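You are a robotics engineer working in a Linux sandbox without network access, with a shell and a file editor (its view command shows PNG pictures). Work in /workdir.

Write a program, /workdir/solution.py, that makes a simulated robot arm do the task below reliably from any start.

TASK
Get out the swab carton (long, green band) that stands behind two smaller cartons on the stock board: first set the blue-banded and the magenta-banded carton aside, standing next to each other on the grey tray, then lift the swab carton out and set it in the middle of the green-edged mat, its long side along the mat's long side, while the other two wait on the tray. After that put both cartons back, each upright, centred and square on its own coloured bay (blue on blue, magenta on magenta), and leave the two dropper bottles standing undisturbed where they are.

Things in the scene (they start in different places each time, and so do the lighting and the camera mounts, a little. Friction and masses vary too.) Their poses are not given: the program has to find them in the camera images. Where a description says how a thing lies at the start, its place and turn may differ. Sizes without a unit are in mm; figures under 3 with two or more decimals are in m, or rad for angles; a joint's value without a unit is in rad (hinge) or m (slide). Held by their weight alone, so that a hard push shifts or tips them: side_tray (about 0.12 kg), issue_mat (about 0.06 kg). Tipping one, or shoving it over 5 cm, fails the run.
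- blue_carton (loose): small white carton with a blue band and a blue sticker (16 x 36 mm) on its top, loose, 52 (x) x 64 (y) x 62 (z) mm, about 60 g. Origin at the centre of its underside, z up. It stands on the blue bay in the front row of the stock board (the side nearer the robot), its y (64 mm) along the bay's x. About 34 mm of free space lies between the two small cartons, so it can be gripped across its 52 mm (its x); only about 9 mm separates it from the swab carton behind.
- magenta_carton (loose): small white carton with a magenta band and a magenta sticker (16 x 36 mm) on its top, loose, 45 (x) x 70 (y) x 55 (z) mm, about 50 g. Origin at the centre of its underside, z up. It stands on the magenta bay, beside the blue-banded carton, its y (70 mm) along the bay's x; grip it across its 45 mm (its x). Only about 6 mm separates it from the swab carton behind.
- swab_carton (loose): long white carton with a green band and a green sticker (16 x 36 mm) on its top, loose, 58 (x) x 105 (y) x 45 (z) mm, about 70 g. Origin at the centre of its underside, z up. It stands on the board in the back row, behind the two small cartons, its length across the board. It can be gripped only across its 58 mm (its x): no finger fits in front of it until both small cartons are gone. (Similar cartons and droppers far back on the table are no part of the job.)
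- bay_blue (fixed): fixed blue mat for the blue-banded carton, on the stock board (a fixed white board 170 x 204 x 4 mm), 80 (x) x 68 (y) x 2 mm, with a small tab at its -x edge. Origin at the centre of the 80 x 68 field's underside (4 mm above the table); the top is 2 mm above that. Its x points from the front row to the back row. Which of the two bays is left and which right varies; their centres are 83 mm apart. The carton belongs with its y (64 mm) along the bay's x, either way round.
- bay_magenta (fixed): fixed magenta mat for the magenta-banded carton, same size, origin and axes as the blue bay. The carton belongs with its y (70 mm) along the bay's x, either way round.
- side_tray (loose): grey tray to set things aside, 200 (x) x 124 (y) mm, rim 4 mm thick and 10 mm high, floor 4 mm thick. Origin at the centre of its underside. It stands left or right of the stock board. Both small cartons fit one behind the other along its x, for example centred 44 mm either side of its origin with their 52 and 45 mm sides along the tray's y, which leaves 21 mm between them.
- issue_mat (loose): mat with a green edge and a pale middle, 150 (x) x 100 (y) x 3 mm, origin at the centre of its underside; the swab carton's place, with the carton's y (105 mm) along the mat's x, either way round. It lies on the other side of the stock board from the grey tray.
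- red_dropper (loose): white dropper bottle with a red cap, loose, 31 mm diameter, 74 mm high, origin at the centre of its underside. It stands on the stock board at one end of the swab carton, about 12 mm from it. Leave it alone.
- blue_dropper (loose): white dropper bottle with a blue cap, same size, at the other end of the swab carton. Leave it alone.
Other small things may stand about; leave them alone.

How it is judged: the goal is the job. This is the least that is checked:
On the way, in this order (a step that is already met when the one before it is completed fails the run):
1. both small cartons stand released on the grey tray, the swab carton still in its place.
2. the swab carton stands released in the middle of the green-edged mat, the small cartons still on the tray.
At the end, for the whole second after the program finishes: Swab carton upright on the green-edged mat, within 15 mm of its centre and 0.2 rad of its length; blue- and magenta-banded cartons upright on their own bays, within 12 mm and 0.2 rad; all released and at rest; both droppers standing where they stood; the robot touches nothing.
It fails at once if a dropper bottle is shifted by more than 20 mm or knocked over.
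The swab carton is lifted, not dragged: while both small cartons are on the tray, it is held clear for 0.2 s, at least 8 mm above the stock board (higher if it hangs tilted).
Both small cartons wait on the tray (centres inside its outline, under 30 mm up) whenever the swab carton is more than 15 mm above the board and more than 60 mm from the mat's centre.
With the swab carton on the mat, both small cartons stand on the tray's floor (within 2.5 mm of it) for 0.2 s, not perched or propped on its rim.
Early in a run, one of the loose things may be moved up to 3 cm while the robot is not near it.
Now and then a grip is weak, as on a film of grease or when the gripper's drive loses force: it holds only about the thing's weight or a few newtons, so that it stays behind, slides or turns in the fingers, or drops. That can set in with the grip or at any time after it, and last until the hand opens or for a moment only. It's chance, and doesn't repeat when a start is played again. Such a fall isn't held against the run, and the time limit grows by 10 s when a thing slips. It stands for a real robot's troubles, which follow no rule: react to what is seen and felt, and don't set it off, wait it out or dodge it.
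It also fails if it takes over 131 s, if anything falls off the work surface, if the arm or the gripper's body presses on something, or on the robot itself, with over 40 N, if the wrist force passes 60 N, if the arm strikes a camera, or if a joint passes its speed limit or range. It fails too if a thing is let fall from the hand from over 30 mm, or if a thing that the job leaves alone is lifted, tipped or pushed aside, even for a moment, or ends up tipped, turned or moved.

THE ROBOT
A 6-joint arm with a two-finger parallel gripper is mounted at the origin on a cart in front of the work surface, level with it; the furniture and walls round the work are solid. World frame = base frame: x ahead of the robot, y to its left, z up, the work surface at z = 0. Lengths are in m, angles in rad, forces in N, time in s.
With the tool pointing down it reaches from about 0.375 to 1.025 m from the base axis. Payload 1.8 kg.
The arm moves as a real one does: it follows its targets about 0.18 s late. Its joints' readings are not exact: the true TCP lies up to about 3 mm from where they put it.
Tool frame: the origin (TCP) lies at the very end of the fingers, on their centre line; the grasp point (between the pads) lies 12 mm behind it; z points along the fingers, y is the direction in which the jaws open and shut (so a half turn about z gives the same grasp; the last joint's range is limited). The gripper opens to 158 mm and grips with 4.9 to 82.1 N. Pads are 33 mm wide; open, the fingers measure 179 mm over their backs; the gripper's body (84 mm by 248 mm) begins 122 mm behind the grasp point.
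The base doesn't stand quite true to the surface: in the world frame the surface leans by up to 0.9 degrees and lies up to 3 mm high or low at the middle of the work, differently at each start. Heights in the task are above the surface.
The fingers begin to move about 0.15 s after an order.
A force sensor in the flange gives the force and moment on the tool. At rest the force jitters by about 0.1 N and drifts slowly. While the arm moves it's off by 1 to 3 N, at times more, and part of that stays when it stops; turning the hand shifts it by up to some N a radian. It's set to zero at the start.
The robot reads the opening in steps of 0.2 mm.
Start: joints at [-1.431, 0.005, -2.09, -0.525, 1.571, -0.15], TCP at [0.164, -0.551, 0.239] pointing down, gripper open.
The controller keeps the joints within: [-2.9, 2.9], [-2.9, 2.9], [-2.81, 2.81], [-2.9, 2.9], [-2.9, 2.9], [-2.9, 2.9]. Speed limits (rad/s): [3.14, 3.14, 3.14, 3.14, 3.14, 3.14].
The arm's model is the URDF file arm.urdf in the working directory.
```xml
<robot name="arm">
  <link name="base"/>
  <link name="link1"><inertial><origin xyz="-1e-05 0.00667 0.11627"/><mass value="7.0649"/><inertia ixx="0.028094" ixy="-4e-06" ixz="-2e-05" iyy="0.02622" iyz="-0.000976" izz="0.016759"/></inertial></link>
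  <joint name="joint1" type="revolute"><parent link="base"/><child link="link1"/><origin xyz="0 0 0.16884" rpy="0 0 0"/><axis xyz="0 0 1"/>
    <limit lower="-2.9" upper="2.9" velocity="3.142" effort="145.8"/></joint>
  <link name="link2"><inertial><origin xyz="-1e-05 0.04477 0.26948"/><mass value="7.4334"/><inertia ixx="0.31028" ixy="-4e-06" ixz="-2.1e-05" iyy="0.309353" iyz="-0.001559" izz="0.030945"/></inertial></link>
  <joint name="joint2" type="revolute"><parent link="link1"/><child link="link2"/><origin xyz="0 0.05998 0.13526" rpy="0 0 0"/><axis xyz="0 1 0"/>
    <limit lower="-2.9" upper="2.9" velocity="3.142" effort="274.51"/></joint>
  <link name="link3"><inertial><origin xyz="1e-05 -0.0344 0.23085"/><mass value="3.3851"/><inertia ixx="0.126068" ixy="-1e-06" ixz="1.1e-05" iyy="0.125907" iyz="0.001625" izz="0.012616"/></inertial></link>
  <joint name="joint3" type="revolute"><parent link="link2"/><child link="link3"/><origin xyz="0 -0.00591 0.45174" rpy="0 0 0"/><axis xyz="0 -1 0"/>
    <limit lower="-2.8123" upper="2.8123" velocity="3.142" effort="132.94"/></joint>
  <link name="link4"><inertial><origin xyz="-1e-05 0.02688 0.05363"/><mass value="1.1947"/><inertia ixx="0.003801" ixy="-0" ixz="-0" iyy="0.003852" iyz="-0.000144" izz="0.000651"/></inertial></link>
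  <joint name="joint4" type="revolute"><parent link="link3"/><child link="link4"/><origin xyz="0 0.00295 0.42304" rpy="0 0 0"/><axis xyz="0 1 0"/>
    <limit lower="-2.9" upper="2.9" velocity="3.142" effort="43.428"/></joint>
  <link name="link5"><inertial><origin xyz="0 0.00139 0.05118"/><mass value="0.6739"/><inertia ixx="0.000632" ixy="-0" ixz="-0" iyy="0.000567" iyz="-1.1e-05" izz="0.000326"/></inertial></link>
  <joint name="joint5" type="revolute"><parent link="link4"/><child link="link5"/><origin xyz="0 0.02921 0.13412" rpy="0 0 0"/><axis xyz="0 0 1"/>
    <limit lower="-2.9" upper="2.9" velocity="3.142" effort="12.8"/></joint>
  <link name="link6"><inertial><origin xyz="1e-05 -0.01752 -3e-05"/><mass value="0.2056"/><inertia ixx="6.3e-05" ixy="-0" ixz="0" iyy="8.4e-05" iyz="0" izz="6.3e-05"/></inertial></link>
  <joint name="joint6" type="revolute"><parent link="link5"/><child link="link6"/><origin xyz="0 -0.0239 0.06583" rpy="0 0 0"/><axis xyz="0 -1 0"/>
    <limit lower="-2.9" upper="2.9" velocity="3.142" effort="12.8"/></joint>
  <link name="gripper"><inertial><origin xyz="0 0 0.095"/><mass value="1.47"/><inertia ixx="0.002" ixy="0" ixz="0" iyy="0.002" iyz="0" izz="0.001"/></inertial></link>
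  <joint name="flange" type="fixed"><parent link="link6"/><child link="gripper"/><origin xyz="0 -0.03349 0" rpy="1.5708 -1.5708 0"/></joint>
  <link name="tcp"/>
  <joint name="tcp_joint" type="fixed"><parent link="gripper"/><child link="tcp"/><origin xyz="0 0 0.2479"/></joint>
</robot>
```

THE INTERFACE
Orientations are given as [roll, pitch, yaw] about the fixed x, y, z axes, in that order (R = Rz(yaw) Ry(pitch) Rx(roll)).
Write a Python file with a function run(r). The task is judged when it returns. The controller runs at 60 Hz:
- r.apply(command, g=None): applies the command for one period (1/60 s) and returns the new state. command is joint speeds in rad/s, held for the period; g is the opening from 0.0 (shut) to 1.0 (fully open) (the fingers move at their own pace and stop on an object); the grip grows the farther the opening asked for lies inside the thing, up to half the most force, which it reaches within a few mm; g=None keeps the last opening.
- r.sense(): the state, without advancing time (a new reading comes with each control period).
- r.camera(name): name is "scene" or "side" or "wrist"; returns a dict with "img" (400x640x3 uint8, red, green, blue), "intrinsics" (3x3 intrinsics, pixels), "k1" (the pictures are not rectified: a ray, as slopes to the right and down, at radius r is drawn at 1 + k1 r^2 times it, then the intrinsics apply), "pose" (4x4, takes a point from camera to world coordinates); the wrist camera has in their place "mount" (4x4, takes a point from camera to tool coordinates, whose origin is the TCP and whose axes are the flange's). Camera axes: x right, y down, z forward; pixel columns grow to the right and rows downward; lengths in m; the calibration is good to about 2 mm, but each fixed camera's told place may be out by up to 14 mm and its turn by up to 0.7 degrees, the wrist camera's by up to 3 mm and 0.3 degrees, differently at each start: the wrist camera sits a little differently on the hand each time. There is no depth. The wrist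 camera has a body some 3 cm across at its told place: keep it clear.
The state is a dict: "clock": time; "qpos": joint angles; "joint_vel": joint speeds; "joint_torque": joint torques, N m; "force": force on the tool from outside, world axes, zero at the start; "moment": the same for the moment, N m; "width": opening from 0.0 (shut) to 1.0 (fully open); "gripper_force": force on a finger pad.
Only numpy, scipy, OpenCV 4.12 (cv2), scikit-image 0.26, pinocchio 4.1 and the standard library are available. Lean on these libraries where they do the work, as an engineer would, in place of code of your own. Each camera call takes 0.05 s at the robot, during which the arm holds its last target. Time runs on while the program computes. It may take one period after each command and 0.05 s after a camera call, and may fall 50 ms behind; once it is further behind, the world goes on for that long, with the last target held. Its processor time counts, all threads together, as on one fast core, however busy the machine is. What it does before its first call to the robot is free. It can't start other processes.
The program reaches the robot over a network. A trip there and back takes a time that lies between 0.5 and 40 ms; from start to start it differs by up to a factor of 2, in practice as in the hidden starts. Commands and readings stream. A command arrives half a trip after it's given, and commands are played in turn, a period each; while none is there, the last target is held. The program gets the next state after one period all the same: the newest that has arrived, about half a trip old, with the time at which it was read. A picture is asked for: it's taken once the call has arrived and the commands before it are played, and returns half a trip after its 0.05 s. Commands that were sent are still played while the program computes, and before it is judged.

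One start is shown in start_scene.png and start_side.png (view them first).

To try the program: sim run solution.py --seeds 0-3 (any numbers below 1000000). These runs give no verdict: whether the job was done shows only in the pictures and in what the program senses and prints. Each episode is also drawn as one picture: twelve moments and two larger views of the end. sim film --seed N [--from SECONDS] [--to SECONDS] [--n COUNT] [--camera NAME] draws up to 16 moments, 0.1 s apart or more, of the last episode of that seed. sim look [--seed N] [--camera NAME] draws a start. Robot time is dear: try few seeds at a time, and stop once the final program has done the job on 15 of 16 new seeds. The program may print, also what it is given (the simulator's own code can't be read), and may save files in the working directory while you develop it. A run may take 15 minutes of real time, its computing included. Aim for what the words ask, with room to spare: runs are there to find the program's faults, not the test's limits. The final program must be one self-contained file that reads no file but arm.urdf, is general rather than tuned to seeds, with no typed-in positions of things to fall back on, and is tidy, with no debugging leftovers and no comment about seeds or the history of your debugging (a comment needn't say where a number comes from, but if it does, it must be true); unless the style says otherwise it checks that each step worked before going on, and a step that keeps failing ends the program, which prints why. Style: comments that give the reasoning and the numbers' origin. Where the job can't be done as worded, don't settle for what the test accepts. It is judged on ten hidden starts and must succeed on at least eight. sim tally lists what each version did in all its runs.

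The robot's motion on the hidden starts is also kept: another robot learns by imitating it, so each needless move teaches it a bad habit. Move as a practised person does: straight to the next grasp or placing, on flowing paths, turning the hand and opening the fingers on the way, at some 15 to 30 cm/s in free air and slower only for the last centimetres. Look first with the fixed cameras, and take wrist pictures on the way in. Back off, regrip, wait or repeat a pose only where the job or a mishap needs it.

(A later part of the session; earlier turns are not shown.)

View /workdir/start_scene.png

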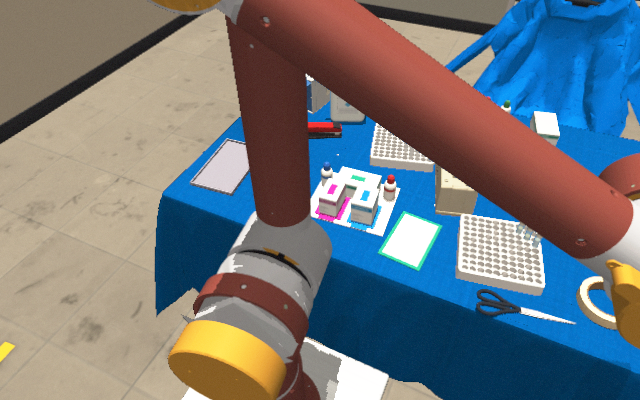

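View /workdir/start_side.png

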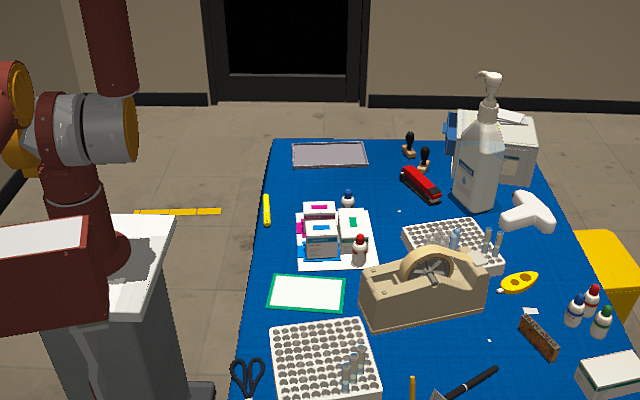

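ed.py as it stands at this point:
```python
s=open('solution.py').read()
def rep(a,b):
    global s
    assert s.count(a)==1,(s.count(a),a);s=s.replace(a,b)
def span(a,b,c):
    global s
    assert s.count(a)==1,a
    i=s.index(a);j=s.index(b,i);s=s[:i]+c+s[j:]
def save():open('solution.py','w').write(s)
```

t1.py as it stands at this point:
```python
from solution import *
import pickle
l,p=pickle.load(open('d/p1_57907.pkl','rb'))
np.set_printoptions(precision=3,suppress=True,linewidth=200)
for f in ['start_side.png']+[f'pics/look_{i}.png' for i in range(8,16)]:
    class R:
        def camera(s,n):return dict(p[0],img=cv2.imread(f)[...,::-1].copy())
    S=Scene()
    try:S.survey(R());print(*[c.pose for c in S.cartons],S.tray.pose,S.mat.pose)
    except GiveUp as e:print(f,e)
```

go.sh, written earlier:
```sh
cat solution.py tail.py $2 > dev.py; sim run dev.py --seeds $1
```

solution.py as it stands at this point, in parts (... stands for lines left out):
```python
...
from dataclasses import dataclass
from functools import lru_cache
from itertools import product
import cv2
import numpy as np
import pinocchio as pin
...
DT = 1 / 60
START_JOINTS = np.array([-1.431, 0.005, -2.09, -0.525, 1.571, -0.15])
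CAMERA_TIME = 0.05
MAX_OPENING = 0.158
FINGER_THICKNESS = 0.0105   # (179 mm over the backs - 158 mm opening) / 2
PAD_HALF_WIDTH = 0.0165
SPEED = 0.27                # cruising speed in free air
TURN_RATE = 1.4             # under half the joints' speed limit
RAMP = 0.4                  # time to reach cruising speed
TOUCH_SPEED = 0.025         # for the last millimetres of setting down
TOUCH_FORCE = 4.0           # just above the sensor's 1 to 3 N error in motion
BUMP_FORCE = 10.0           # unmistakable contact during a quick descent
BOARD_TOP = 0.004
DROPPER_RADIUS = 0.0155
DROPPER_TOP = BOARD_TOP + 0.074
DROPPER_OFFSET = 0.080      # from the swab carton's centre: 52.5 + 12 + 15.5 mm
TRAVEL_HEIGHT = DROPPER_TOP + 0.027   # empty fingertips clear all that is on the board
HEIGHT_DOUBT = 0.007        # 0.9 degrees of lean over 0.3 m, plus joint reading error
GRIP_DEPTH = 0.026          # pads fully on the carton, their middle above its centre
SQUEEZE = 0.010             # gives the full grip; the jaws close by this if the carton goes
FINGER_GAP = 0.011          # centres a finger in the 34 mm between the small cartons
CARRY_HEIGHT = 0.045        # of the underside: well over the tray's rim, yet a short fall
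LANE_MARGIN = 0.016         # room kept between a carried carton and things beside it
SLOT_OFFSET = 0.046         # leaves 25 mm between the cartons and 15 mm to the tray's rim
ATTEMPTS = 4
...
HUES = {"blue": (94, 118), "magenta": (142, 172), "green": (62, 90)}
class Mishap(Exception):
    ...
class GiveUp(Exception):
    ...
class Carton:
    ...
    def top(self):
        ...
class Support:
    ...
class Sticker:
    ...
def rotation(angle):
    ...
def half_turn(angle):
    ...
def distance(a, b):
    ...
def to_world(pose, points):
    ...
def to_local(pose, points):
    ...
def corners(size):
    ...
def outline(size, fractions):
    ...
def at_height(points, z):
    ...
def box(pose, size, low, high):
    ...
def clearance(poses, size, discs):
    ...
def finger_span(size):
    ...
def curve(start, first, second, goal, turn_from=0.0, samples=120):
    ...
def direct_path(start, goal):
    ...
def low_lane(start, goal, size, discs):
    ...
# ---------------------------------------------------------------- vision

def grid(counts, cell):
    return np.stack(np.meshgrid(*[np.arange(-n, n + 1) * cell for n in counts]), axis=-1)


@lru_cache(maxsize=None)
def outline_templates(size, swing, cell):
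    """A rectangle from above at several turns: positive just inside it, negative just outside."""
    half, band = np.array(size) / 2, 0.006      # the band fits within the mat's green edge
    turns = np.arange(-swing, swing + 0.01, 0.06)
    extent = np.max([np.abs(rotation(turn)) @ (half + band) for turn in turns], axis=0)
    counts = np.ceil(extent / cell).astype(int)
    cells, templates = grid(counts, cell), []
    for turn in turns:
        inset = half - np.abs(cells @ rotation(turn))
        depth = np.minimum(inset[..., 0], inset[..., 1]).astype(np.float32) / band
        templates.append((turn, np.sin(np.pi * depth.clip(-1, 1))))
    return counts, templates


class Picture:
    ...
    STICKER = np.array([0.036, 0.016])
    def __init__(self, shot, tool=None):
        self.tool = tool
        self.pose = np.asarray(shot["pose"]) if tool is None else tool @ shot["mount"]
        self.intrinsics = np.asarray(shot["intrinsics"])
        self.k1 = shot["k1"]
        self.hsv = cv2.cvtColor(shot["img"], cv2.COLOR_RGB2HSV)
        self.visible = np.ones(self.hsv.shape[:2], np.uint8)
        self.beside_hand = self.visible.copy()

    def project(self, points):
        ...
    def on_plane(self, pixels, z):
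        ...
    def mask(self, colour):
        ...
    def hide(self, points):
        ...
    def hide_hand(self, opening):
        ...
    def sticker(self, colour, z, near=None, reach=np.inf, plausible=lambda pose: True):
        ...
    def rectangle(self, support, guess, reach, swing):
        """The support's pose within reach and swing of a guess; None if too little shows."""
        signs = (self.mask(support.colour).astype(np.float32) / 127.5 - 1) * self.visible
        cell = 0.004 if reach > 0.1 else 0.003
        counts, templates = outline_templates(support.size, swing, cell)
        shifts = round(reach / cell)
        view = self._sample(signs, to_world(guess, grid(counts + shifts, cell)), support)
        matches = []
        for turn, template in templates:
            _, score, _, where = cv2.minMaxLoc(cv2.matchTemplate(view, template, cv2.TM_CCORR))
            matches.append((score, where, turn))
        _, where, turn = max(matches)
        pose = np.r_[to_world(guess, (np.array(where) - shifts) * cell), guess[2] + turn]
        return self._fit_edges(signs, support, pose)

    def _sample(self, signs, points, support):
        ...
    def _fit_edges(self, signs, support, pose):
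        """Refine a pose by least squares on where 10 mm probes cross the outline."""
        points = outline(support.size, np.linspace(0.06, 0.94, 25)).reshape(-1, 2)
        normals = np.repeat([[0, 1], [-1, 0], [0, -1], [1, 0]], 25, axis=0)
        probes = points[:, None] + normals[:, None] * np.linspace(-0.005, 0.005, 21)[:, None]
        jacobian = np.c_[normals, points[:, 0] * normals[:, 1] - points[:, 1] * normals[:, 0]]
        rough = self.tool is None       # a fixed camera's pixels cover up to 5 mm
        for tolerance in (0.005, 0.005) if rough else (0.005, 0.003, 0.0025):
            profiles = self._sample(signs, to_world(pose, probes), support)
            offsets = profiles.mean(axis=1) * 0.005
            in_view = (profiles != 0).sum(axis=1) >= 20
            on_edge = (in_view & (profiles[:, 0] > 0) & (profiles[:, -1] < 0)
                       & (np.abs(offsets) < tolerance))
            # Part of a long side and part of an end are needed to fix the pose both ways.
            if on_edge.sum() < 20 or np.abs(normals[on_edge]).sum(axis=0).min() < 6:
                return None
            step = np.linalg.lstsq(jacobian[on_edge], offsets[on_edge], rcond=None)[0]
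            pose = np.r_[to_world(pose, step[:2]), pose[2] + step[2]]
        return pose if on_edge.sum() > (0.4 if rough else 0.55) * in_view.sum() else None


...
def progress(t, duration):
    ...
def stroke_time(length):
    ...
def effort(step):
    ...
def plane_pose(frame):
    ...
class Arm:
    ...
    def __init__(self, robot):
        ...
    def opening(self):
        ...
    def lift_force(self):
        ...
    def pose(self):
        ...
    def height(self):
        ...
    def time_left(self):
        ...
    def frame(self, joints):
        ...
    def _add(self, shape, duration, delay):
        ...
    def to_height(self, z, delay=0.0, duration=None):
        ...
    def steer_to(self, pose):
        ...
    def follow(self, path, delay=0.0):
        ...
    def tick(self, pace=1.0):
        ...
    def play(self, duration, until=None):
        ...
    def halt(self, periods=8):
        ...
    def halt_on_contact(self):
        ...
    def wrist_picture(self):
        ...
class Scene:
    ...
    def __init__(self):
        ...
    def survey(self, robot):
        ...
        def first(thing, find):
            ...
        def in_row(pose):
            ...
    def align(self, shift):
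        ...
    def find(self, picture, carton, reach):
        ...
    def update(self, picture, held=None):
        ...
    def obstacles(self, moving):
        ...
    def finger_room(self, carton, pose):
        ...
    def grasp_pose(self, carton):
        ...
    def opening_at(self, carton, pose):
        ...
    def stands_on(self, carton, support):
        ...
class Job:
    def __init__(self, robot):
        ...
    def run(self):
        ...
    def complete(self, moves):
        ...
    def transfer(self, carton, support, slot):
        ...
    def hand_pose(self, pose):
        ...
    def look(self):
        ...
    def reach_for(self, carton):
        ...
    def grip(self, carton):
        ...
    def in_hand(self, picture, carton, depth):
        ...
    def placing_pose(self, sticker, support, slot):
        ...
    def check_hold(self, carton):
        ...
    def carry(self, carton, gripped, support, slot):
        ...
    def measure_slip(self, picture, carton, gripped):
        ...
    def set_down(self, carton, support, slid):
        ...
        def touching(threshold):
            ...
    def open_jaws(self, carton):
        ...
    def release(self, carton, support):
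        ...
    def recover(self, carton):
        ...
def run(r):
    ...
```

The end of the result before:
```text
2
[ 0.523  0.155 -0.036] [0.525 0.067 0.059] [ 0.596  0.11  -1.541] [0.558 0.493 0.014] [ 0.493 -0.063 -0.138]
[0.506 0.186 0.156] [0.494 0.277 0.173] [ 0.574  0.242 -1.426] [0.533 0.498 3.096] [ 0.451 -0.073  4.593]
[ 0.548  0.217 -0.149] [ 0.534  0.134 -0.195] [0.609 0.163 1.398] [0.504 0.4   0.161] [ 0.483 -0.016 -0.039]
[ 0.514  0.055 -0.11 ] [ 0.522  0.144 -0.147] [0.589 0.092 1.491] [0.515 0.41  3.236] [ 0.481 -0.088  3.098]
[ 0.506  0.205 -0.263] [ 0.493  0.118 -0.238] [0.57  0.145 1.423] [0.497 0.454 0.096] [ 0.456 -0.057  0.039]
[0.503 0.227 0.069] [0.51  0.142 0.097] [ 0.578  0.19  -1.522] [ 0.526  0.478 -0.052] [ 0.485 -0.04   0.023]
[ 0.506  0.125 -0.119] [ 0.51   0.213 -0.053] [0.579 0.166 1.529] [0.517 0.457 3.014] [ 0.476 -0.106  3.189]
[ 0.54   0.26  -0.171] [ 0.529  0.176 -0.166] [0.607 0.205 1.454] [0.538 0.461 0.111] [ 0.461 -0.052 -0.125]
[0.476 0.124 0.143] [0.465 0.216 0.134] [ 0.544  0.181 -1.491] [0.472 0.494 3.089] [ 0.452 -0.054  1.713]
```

```bash
cd /workdir; python3 - <<'E'
from ed import *
span("        signs = (self.mask(","        shifts = round",'''        mask = self.mask(support.colour)
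        cell, band = 0.003, 0.006       # the band fits within the mat's green edge
        if self.fixed:
            # Pose error makes sizes come out a few per cent off, which calls for a wider
            # band, and so for the mat as a filled shape.
            cell, band = 0.005, 0.015
            if support.colour == "green":
                for contour in cv2.findContours(mask, cv2.RETR_EXTERNAL, cv2.CHAIN_APPROX_SIMPLE)[0]:
                    cv2.fillConvexPoly(mask, cv2.convexHull(contour), 255)
        signs = (mask.astype(np.float32) / 127.5 - 1) * self.visible
        counts, templates = outline_templates(support.size, swing, cell, band)
''')
rep("def outline_templates(size, swing, cell):","def outline_templates(size, swing, cell, band):")
span("    half, band = ","    turns = np","    half = np.array(size) / 2\n")
rep("        self.tool = tool\n","        self.tool, self.fixed = tool, tool is None\n")
rep('if tool is None else tool @','if self.fixed else tool @')
rep('''where 10 mm probes cross the outline."""
''','''where short probes cross the outline."""
        probe, tolerances = (0.012, (0.012, 0.008)) if self.fixed else (0.005, (0.005, 0.003, 0.0025))
''')
rep("np.linspace(-0.005, 0.005, 21)","np.linspace(-probe, probe, 21)")
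span("        rough = self.tool","            profiles =","        for tolerance in tolerances:\n")
rep("profiles.mean(axis=1) * 0.005","profiles.mean(axis=1) * probe")
rep("0.4 if rough","0.4 if self.fixed")
save()
E
python3 t1.py
cat > sm.py <<'E'
import sys,glob,os,pickle,cv2,numpy as np,re
fs=sorted(glob.glob('d/r_*.txt'),key=os.path.getmtime)[-int(sys.argv[1]):];rows=[]
for f in fs:
    L=open(f).read().splitlines();l,p=pickle.load(open(f[:-3]+'pkl','rb'))
    if not l:continue
    F=np.array([np.linalg.norm(s['force']) for _,_,s in l]);T=np.array([s['clock'] for _,_,s in l])
    weak=[round(s['clock'],1) for i,(_,g,s) in enumerate(l) if i>5 and all(.2<l[j][2]['gripper_force']<18 for j in range(i-5,i+1))]
    print(f,'peak %.0f at %.1f'%(F.max(),T[F.argmax()]),'weak',sorted(set(weak))[::3])
    print('  rel',[x.split("',")[-1].rsplit(' ',1)[0] for x in L if ' release' in x])
    print('  touch',[round(float(x.split()[2])*1e3) for x in L if 'halt_on' in x],'lanes',[min(map(float,re.findall(r'-?\d+\.',x.split('lane')[1])[2:] or [-99])) for x in L if 'low_lane' in x],'pics',len(p))
    ts=[float(x.split()[0]) for x in L if ' release' in x][-4:]
    I=[[c for c in p if c['b']['clock']<t][-1]['img'][20:340,100:540,::-1].copy() for t in ts]
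    while len(I)<4:I.append(p[-1]['img'][20:340,100:540,::-1].copy())
    cv2.putText(I[0],f[2:-4],(3,20),0,.7,(0,255,255),2);rows.append(np.hstack(I))
cv2.imwrite('m.png',np.vstack(rows))
E
sh go.sh 0,2,4,5,6,7 | grep -v drawn; python3 sm.py 6
```

View /workdir/m.png

```text
[ 0.523  0.155 -0.036] [0.525 0.067 0.059] [ 0.596  0.11  -1.541] [0.556 0.498 0.026] [ 0.493 -0.063 -0.139]
[0.506 0.186 0.156] [0.494 0.277 0.173] [ 0.574  0.242 -1.426] [0.526 0.498 3.097] [ 0.48  -0.056  3.009]
[ 0.548  0.217 -0.149] [ 0.534  0.134 -0.195] [0.609 0.163 1.398] [0.504 0.4   0.159] [ 0.482 -0.016 -0.026]
[ 0.514  0.055 -0.11 ] [ 0.522  0.144 -0.147] [0.589 0.092 1.491] [0.515 0.415 3.236] [ 0.481 -0.086  3.085]
[ 0.506  0.205 -0.263] [ 0.493  0.118 -0.238] [0.57  0.145 1.423] [0.499 0.46  0.124] [ 0.457 -0.054  0.035]
[0.503 0.227 0.069] [0.51  0.142 0.097] [ 0.578  0.19  -1.522] [ 0.526  0.477 -0.056] [ 0.485 -0.04   0.03 ]
[ 0.506  0.125 -0.119] [ 0.51   0.213 -0.053] [0.579 0.166 1.529] [0.516 0.456 2.986] [ 0.476 -0.105  3.214]
[ 0.54   0.26  -0.171] [ 0.529  0.176 -0.166] [0.607 0.205 1.454] [0.538 0.461 0.104] [ 0.462 -0.051 -0.121]
[0.476 0.124 0.143] [0.465 0.216 0.134] [ 0.544  0.181 -1.491] [0.478 0.493 3.084] [ 0.476 -0.029  3.281]
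seed 0: ran (35.46 s, 0.41 s of it while the program computed)
  peaks (forces smoothed over 0.04 s; joint_speed as a share of its limit): {'wrist_N': 19.2, 'joint_speed': 0.39}
  printed:
    Done: the swab carton is on the mat and both small cartons are on their bays.
    d/r_2174711
seed 2: ran (32.83 s, 0.33 s of it while the program computed)
  peaks (forces smoothed over 0.04 s; joint_speed as a share of its limit): {'wrist_N': 15.58, 'joint_speed': 0.4}
  printed:
    Done: the swab carton is on the mat and both small cartons are on their bays.
    d/r_2174827
seed 4: ran (34.85 s, 0.38 s of it while the program computed)
  peaks (forces smoothed over 0.04 s; joint_speed as a share of its limit): {'wrist_N': 17.33, 'joint_speed': 0.39}
  printed:
    Done: the swab carton is on the mat and both small cartons are on their bays.
    d/r_2174755
seed 5: ran (34.89 s, 0.4 s of it while the program computed)
  peaks (forces smoothed over 0.04 s; joint_speed as a share of its limit): {'wrist_N': 23.7, 'joint_speed': 0.44}
  printed:
    Done: the swab carton is on the mat and both small cartons are on their bays.
    d/r_2174757
seed 6: ran (34.58 s, 0.32 s of it while the program computed)
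  peaks (forces smoothed over 0.04 s; joint_speed as a share of its limit): {'wrist_N': 21.82, 'joint_speed': 0.43}
  printed:
    Done: the swab carton is on the mat and both small cartons are on their bays.
    d/r_2175104
seed 7: ran (34.19 s, 0.37 s of it while the program computed)
  peaks (forces smoothed over 0.04 s; joint_speed as a share of its limit): {'wrist_N': 18.32, 'joint_speed': 0.41}
  printed:
    Done: the swab carton is on the mat and both small cartons are on their bays.
    d/r_2175177
6 run
d/r_2174711.txt peak 26 at 27.4 weak []
  rel [' ([47.1,  2.5]), -0.006)', ' ([-47.9,   2.1]), 0.003)', ' ([ 1.6, -0.8]), -0.006)', ' ([2.5, 0.7]), 0.005)', ' ([2. , 0.9]), 0.004)']
  touch [36, 44, 21, 41, 34] lanes [24.0, 27.0, 26.0, 36.0, 23.0] pics 23
d/r_2174755.txt peak 20 at 26.7 weak []
  rel [' ([46.6, -0.5]), -0.005)', ' ([-46. ,   0.1]), 0.0)', ' ([ 1.7, -1. ]), -0.007)', ' ([ 3. , -0.1]), -0.005)', ' ([2.2, 0.9]), 0.006)']
  touch [33, 41, 25, 44, 37] lanes [24.0, 27.0, 20.0, 61.0, 17.0] pics 23
d/r_2174757.txt peak 30 at 26.8 weak []
  rel [' ([44.8, -0.5]), 0.002)', ' ([-46.2,   0.8]), -0.01)', ' ([1.8, 2.7]), -0.013)', ' ([ 3.8, -0.1]), 0.002)', ' ([ 2.8, -0. ]), 0.003)']
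  touch [37, 45, 21, 39, 33] lanes [17.0, 15.0, 20.0, 20.0, 17.0] pics 23
d/r_2174827.txt peak 19 at 30.7 weak []
  rel [' ([45.3,  0.9]), 0.01)', ' ([-47.5,   1. ]), 0.004)', ' ([1.6, 0.3]), -0.001)', ' ([2.9, 0.4]), -0.004)', ' ([2.6, 0.9]), -0.001)']
  touch [36, 44, 22, 40, 34] lanes [11.0, 17.0, 21.0, 18.0, 19.0] pics 23
d/r_2175104.txt peak 31 at 7.1 weak []
  rel [' ([-46.5,  -2.5]), -0.013)', ' ([46.9, -2.8]), -0.015)', ' ([-2.2,  3. ]), -0.006)', ' ([-2.5, -0.3]), 0.003)', ' ([-2.2, -0.4]), 0.004)']
  touch [41, 36, 24, 35, 43] lanes [21.0, 17.0, 19.0, 43.0, 18.0] pics 23
d/r_2175177.txt peak 24 at 32.0 weak []
  rel [' ([46.3,  2.1]), 0.003)', ' ([-48.2,   1. ]), 0.005)', ' ([1.6, 0.4]), -0.004)', ' ([3.4, 0.4]), -0.004)', ' ([2.5, 1. ]), 0.0)']
  touch [37, 44, 20, 40, 33] lanes [23.0, 25.0, 30.0, 29.0, 16.0] pics 23
```

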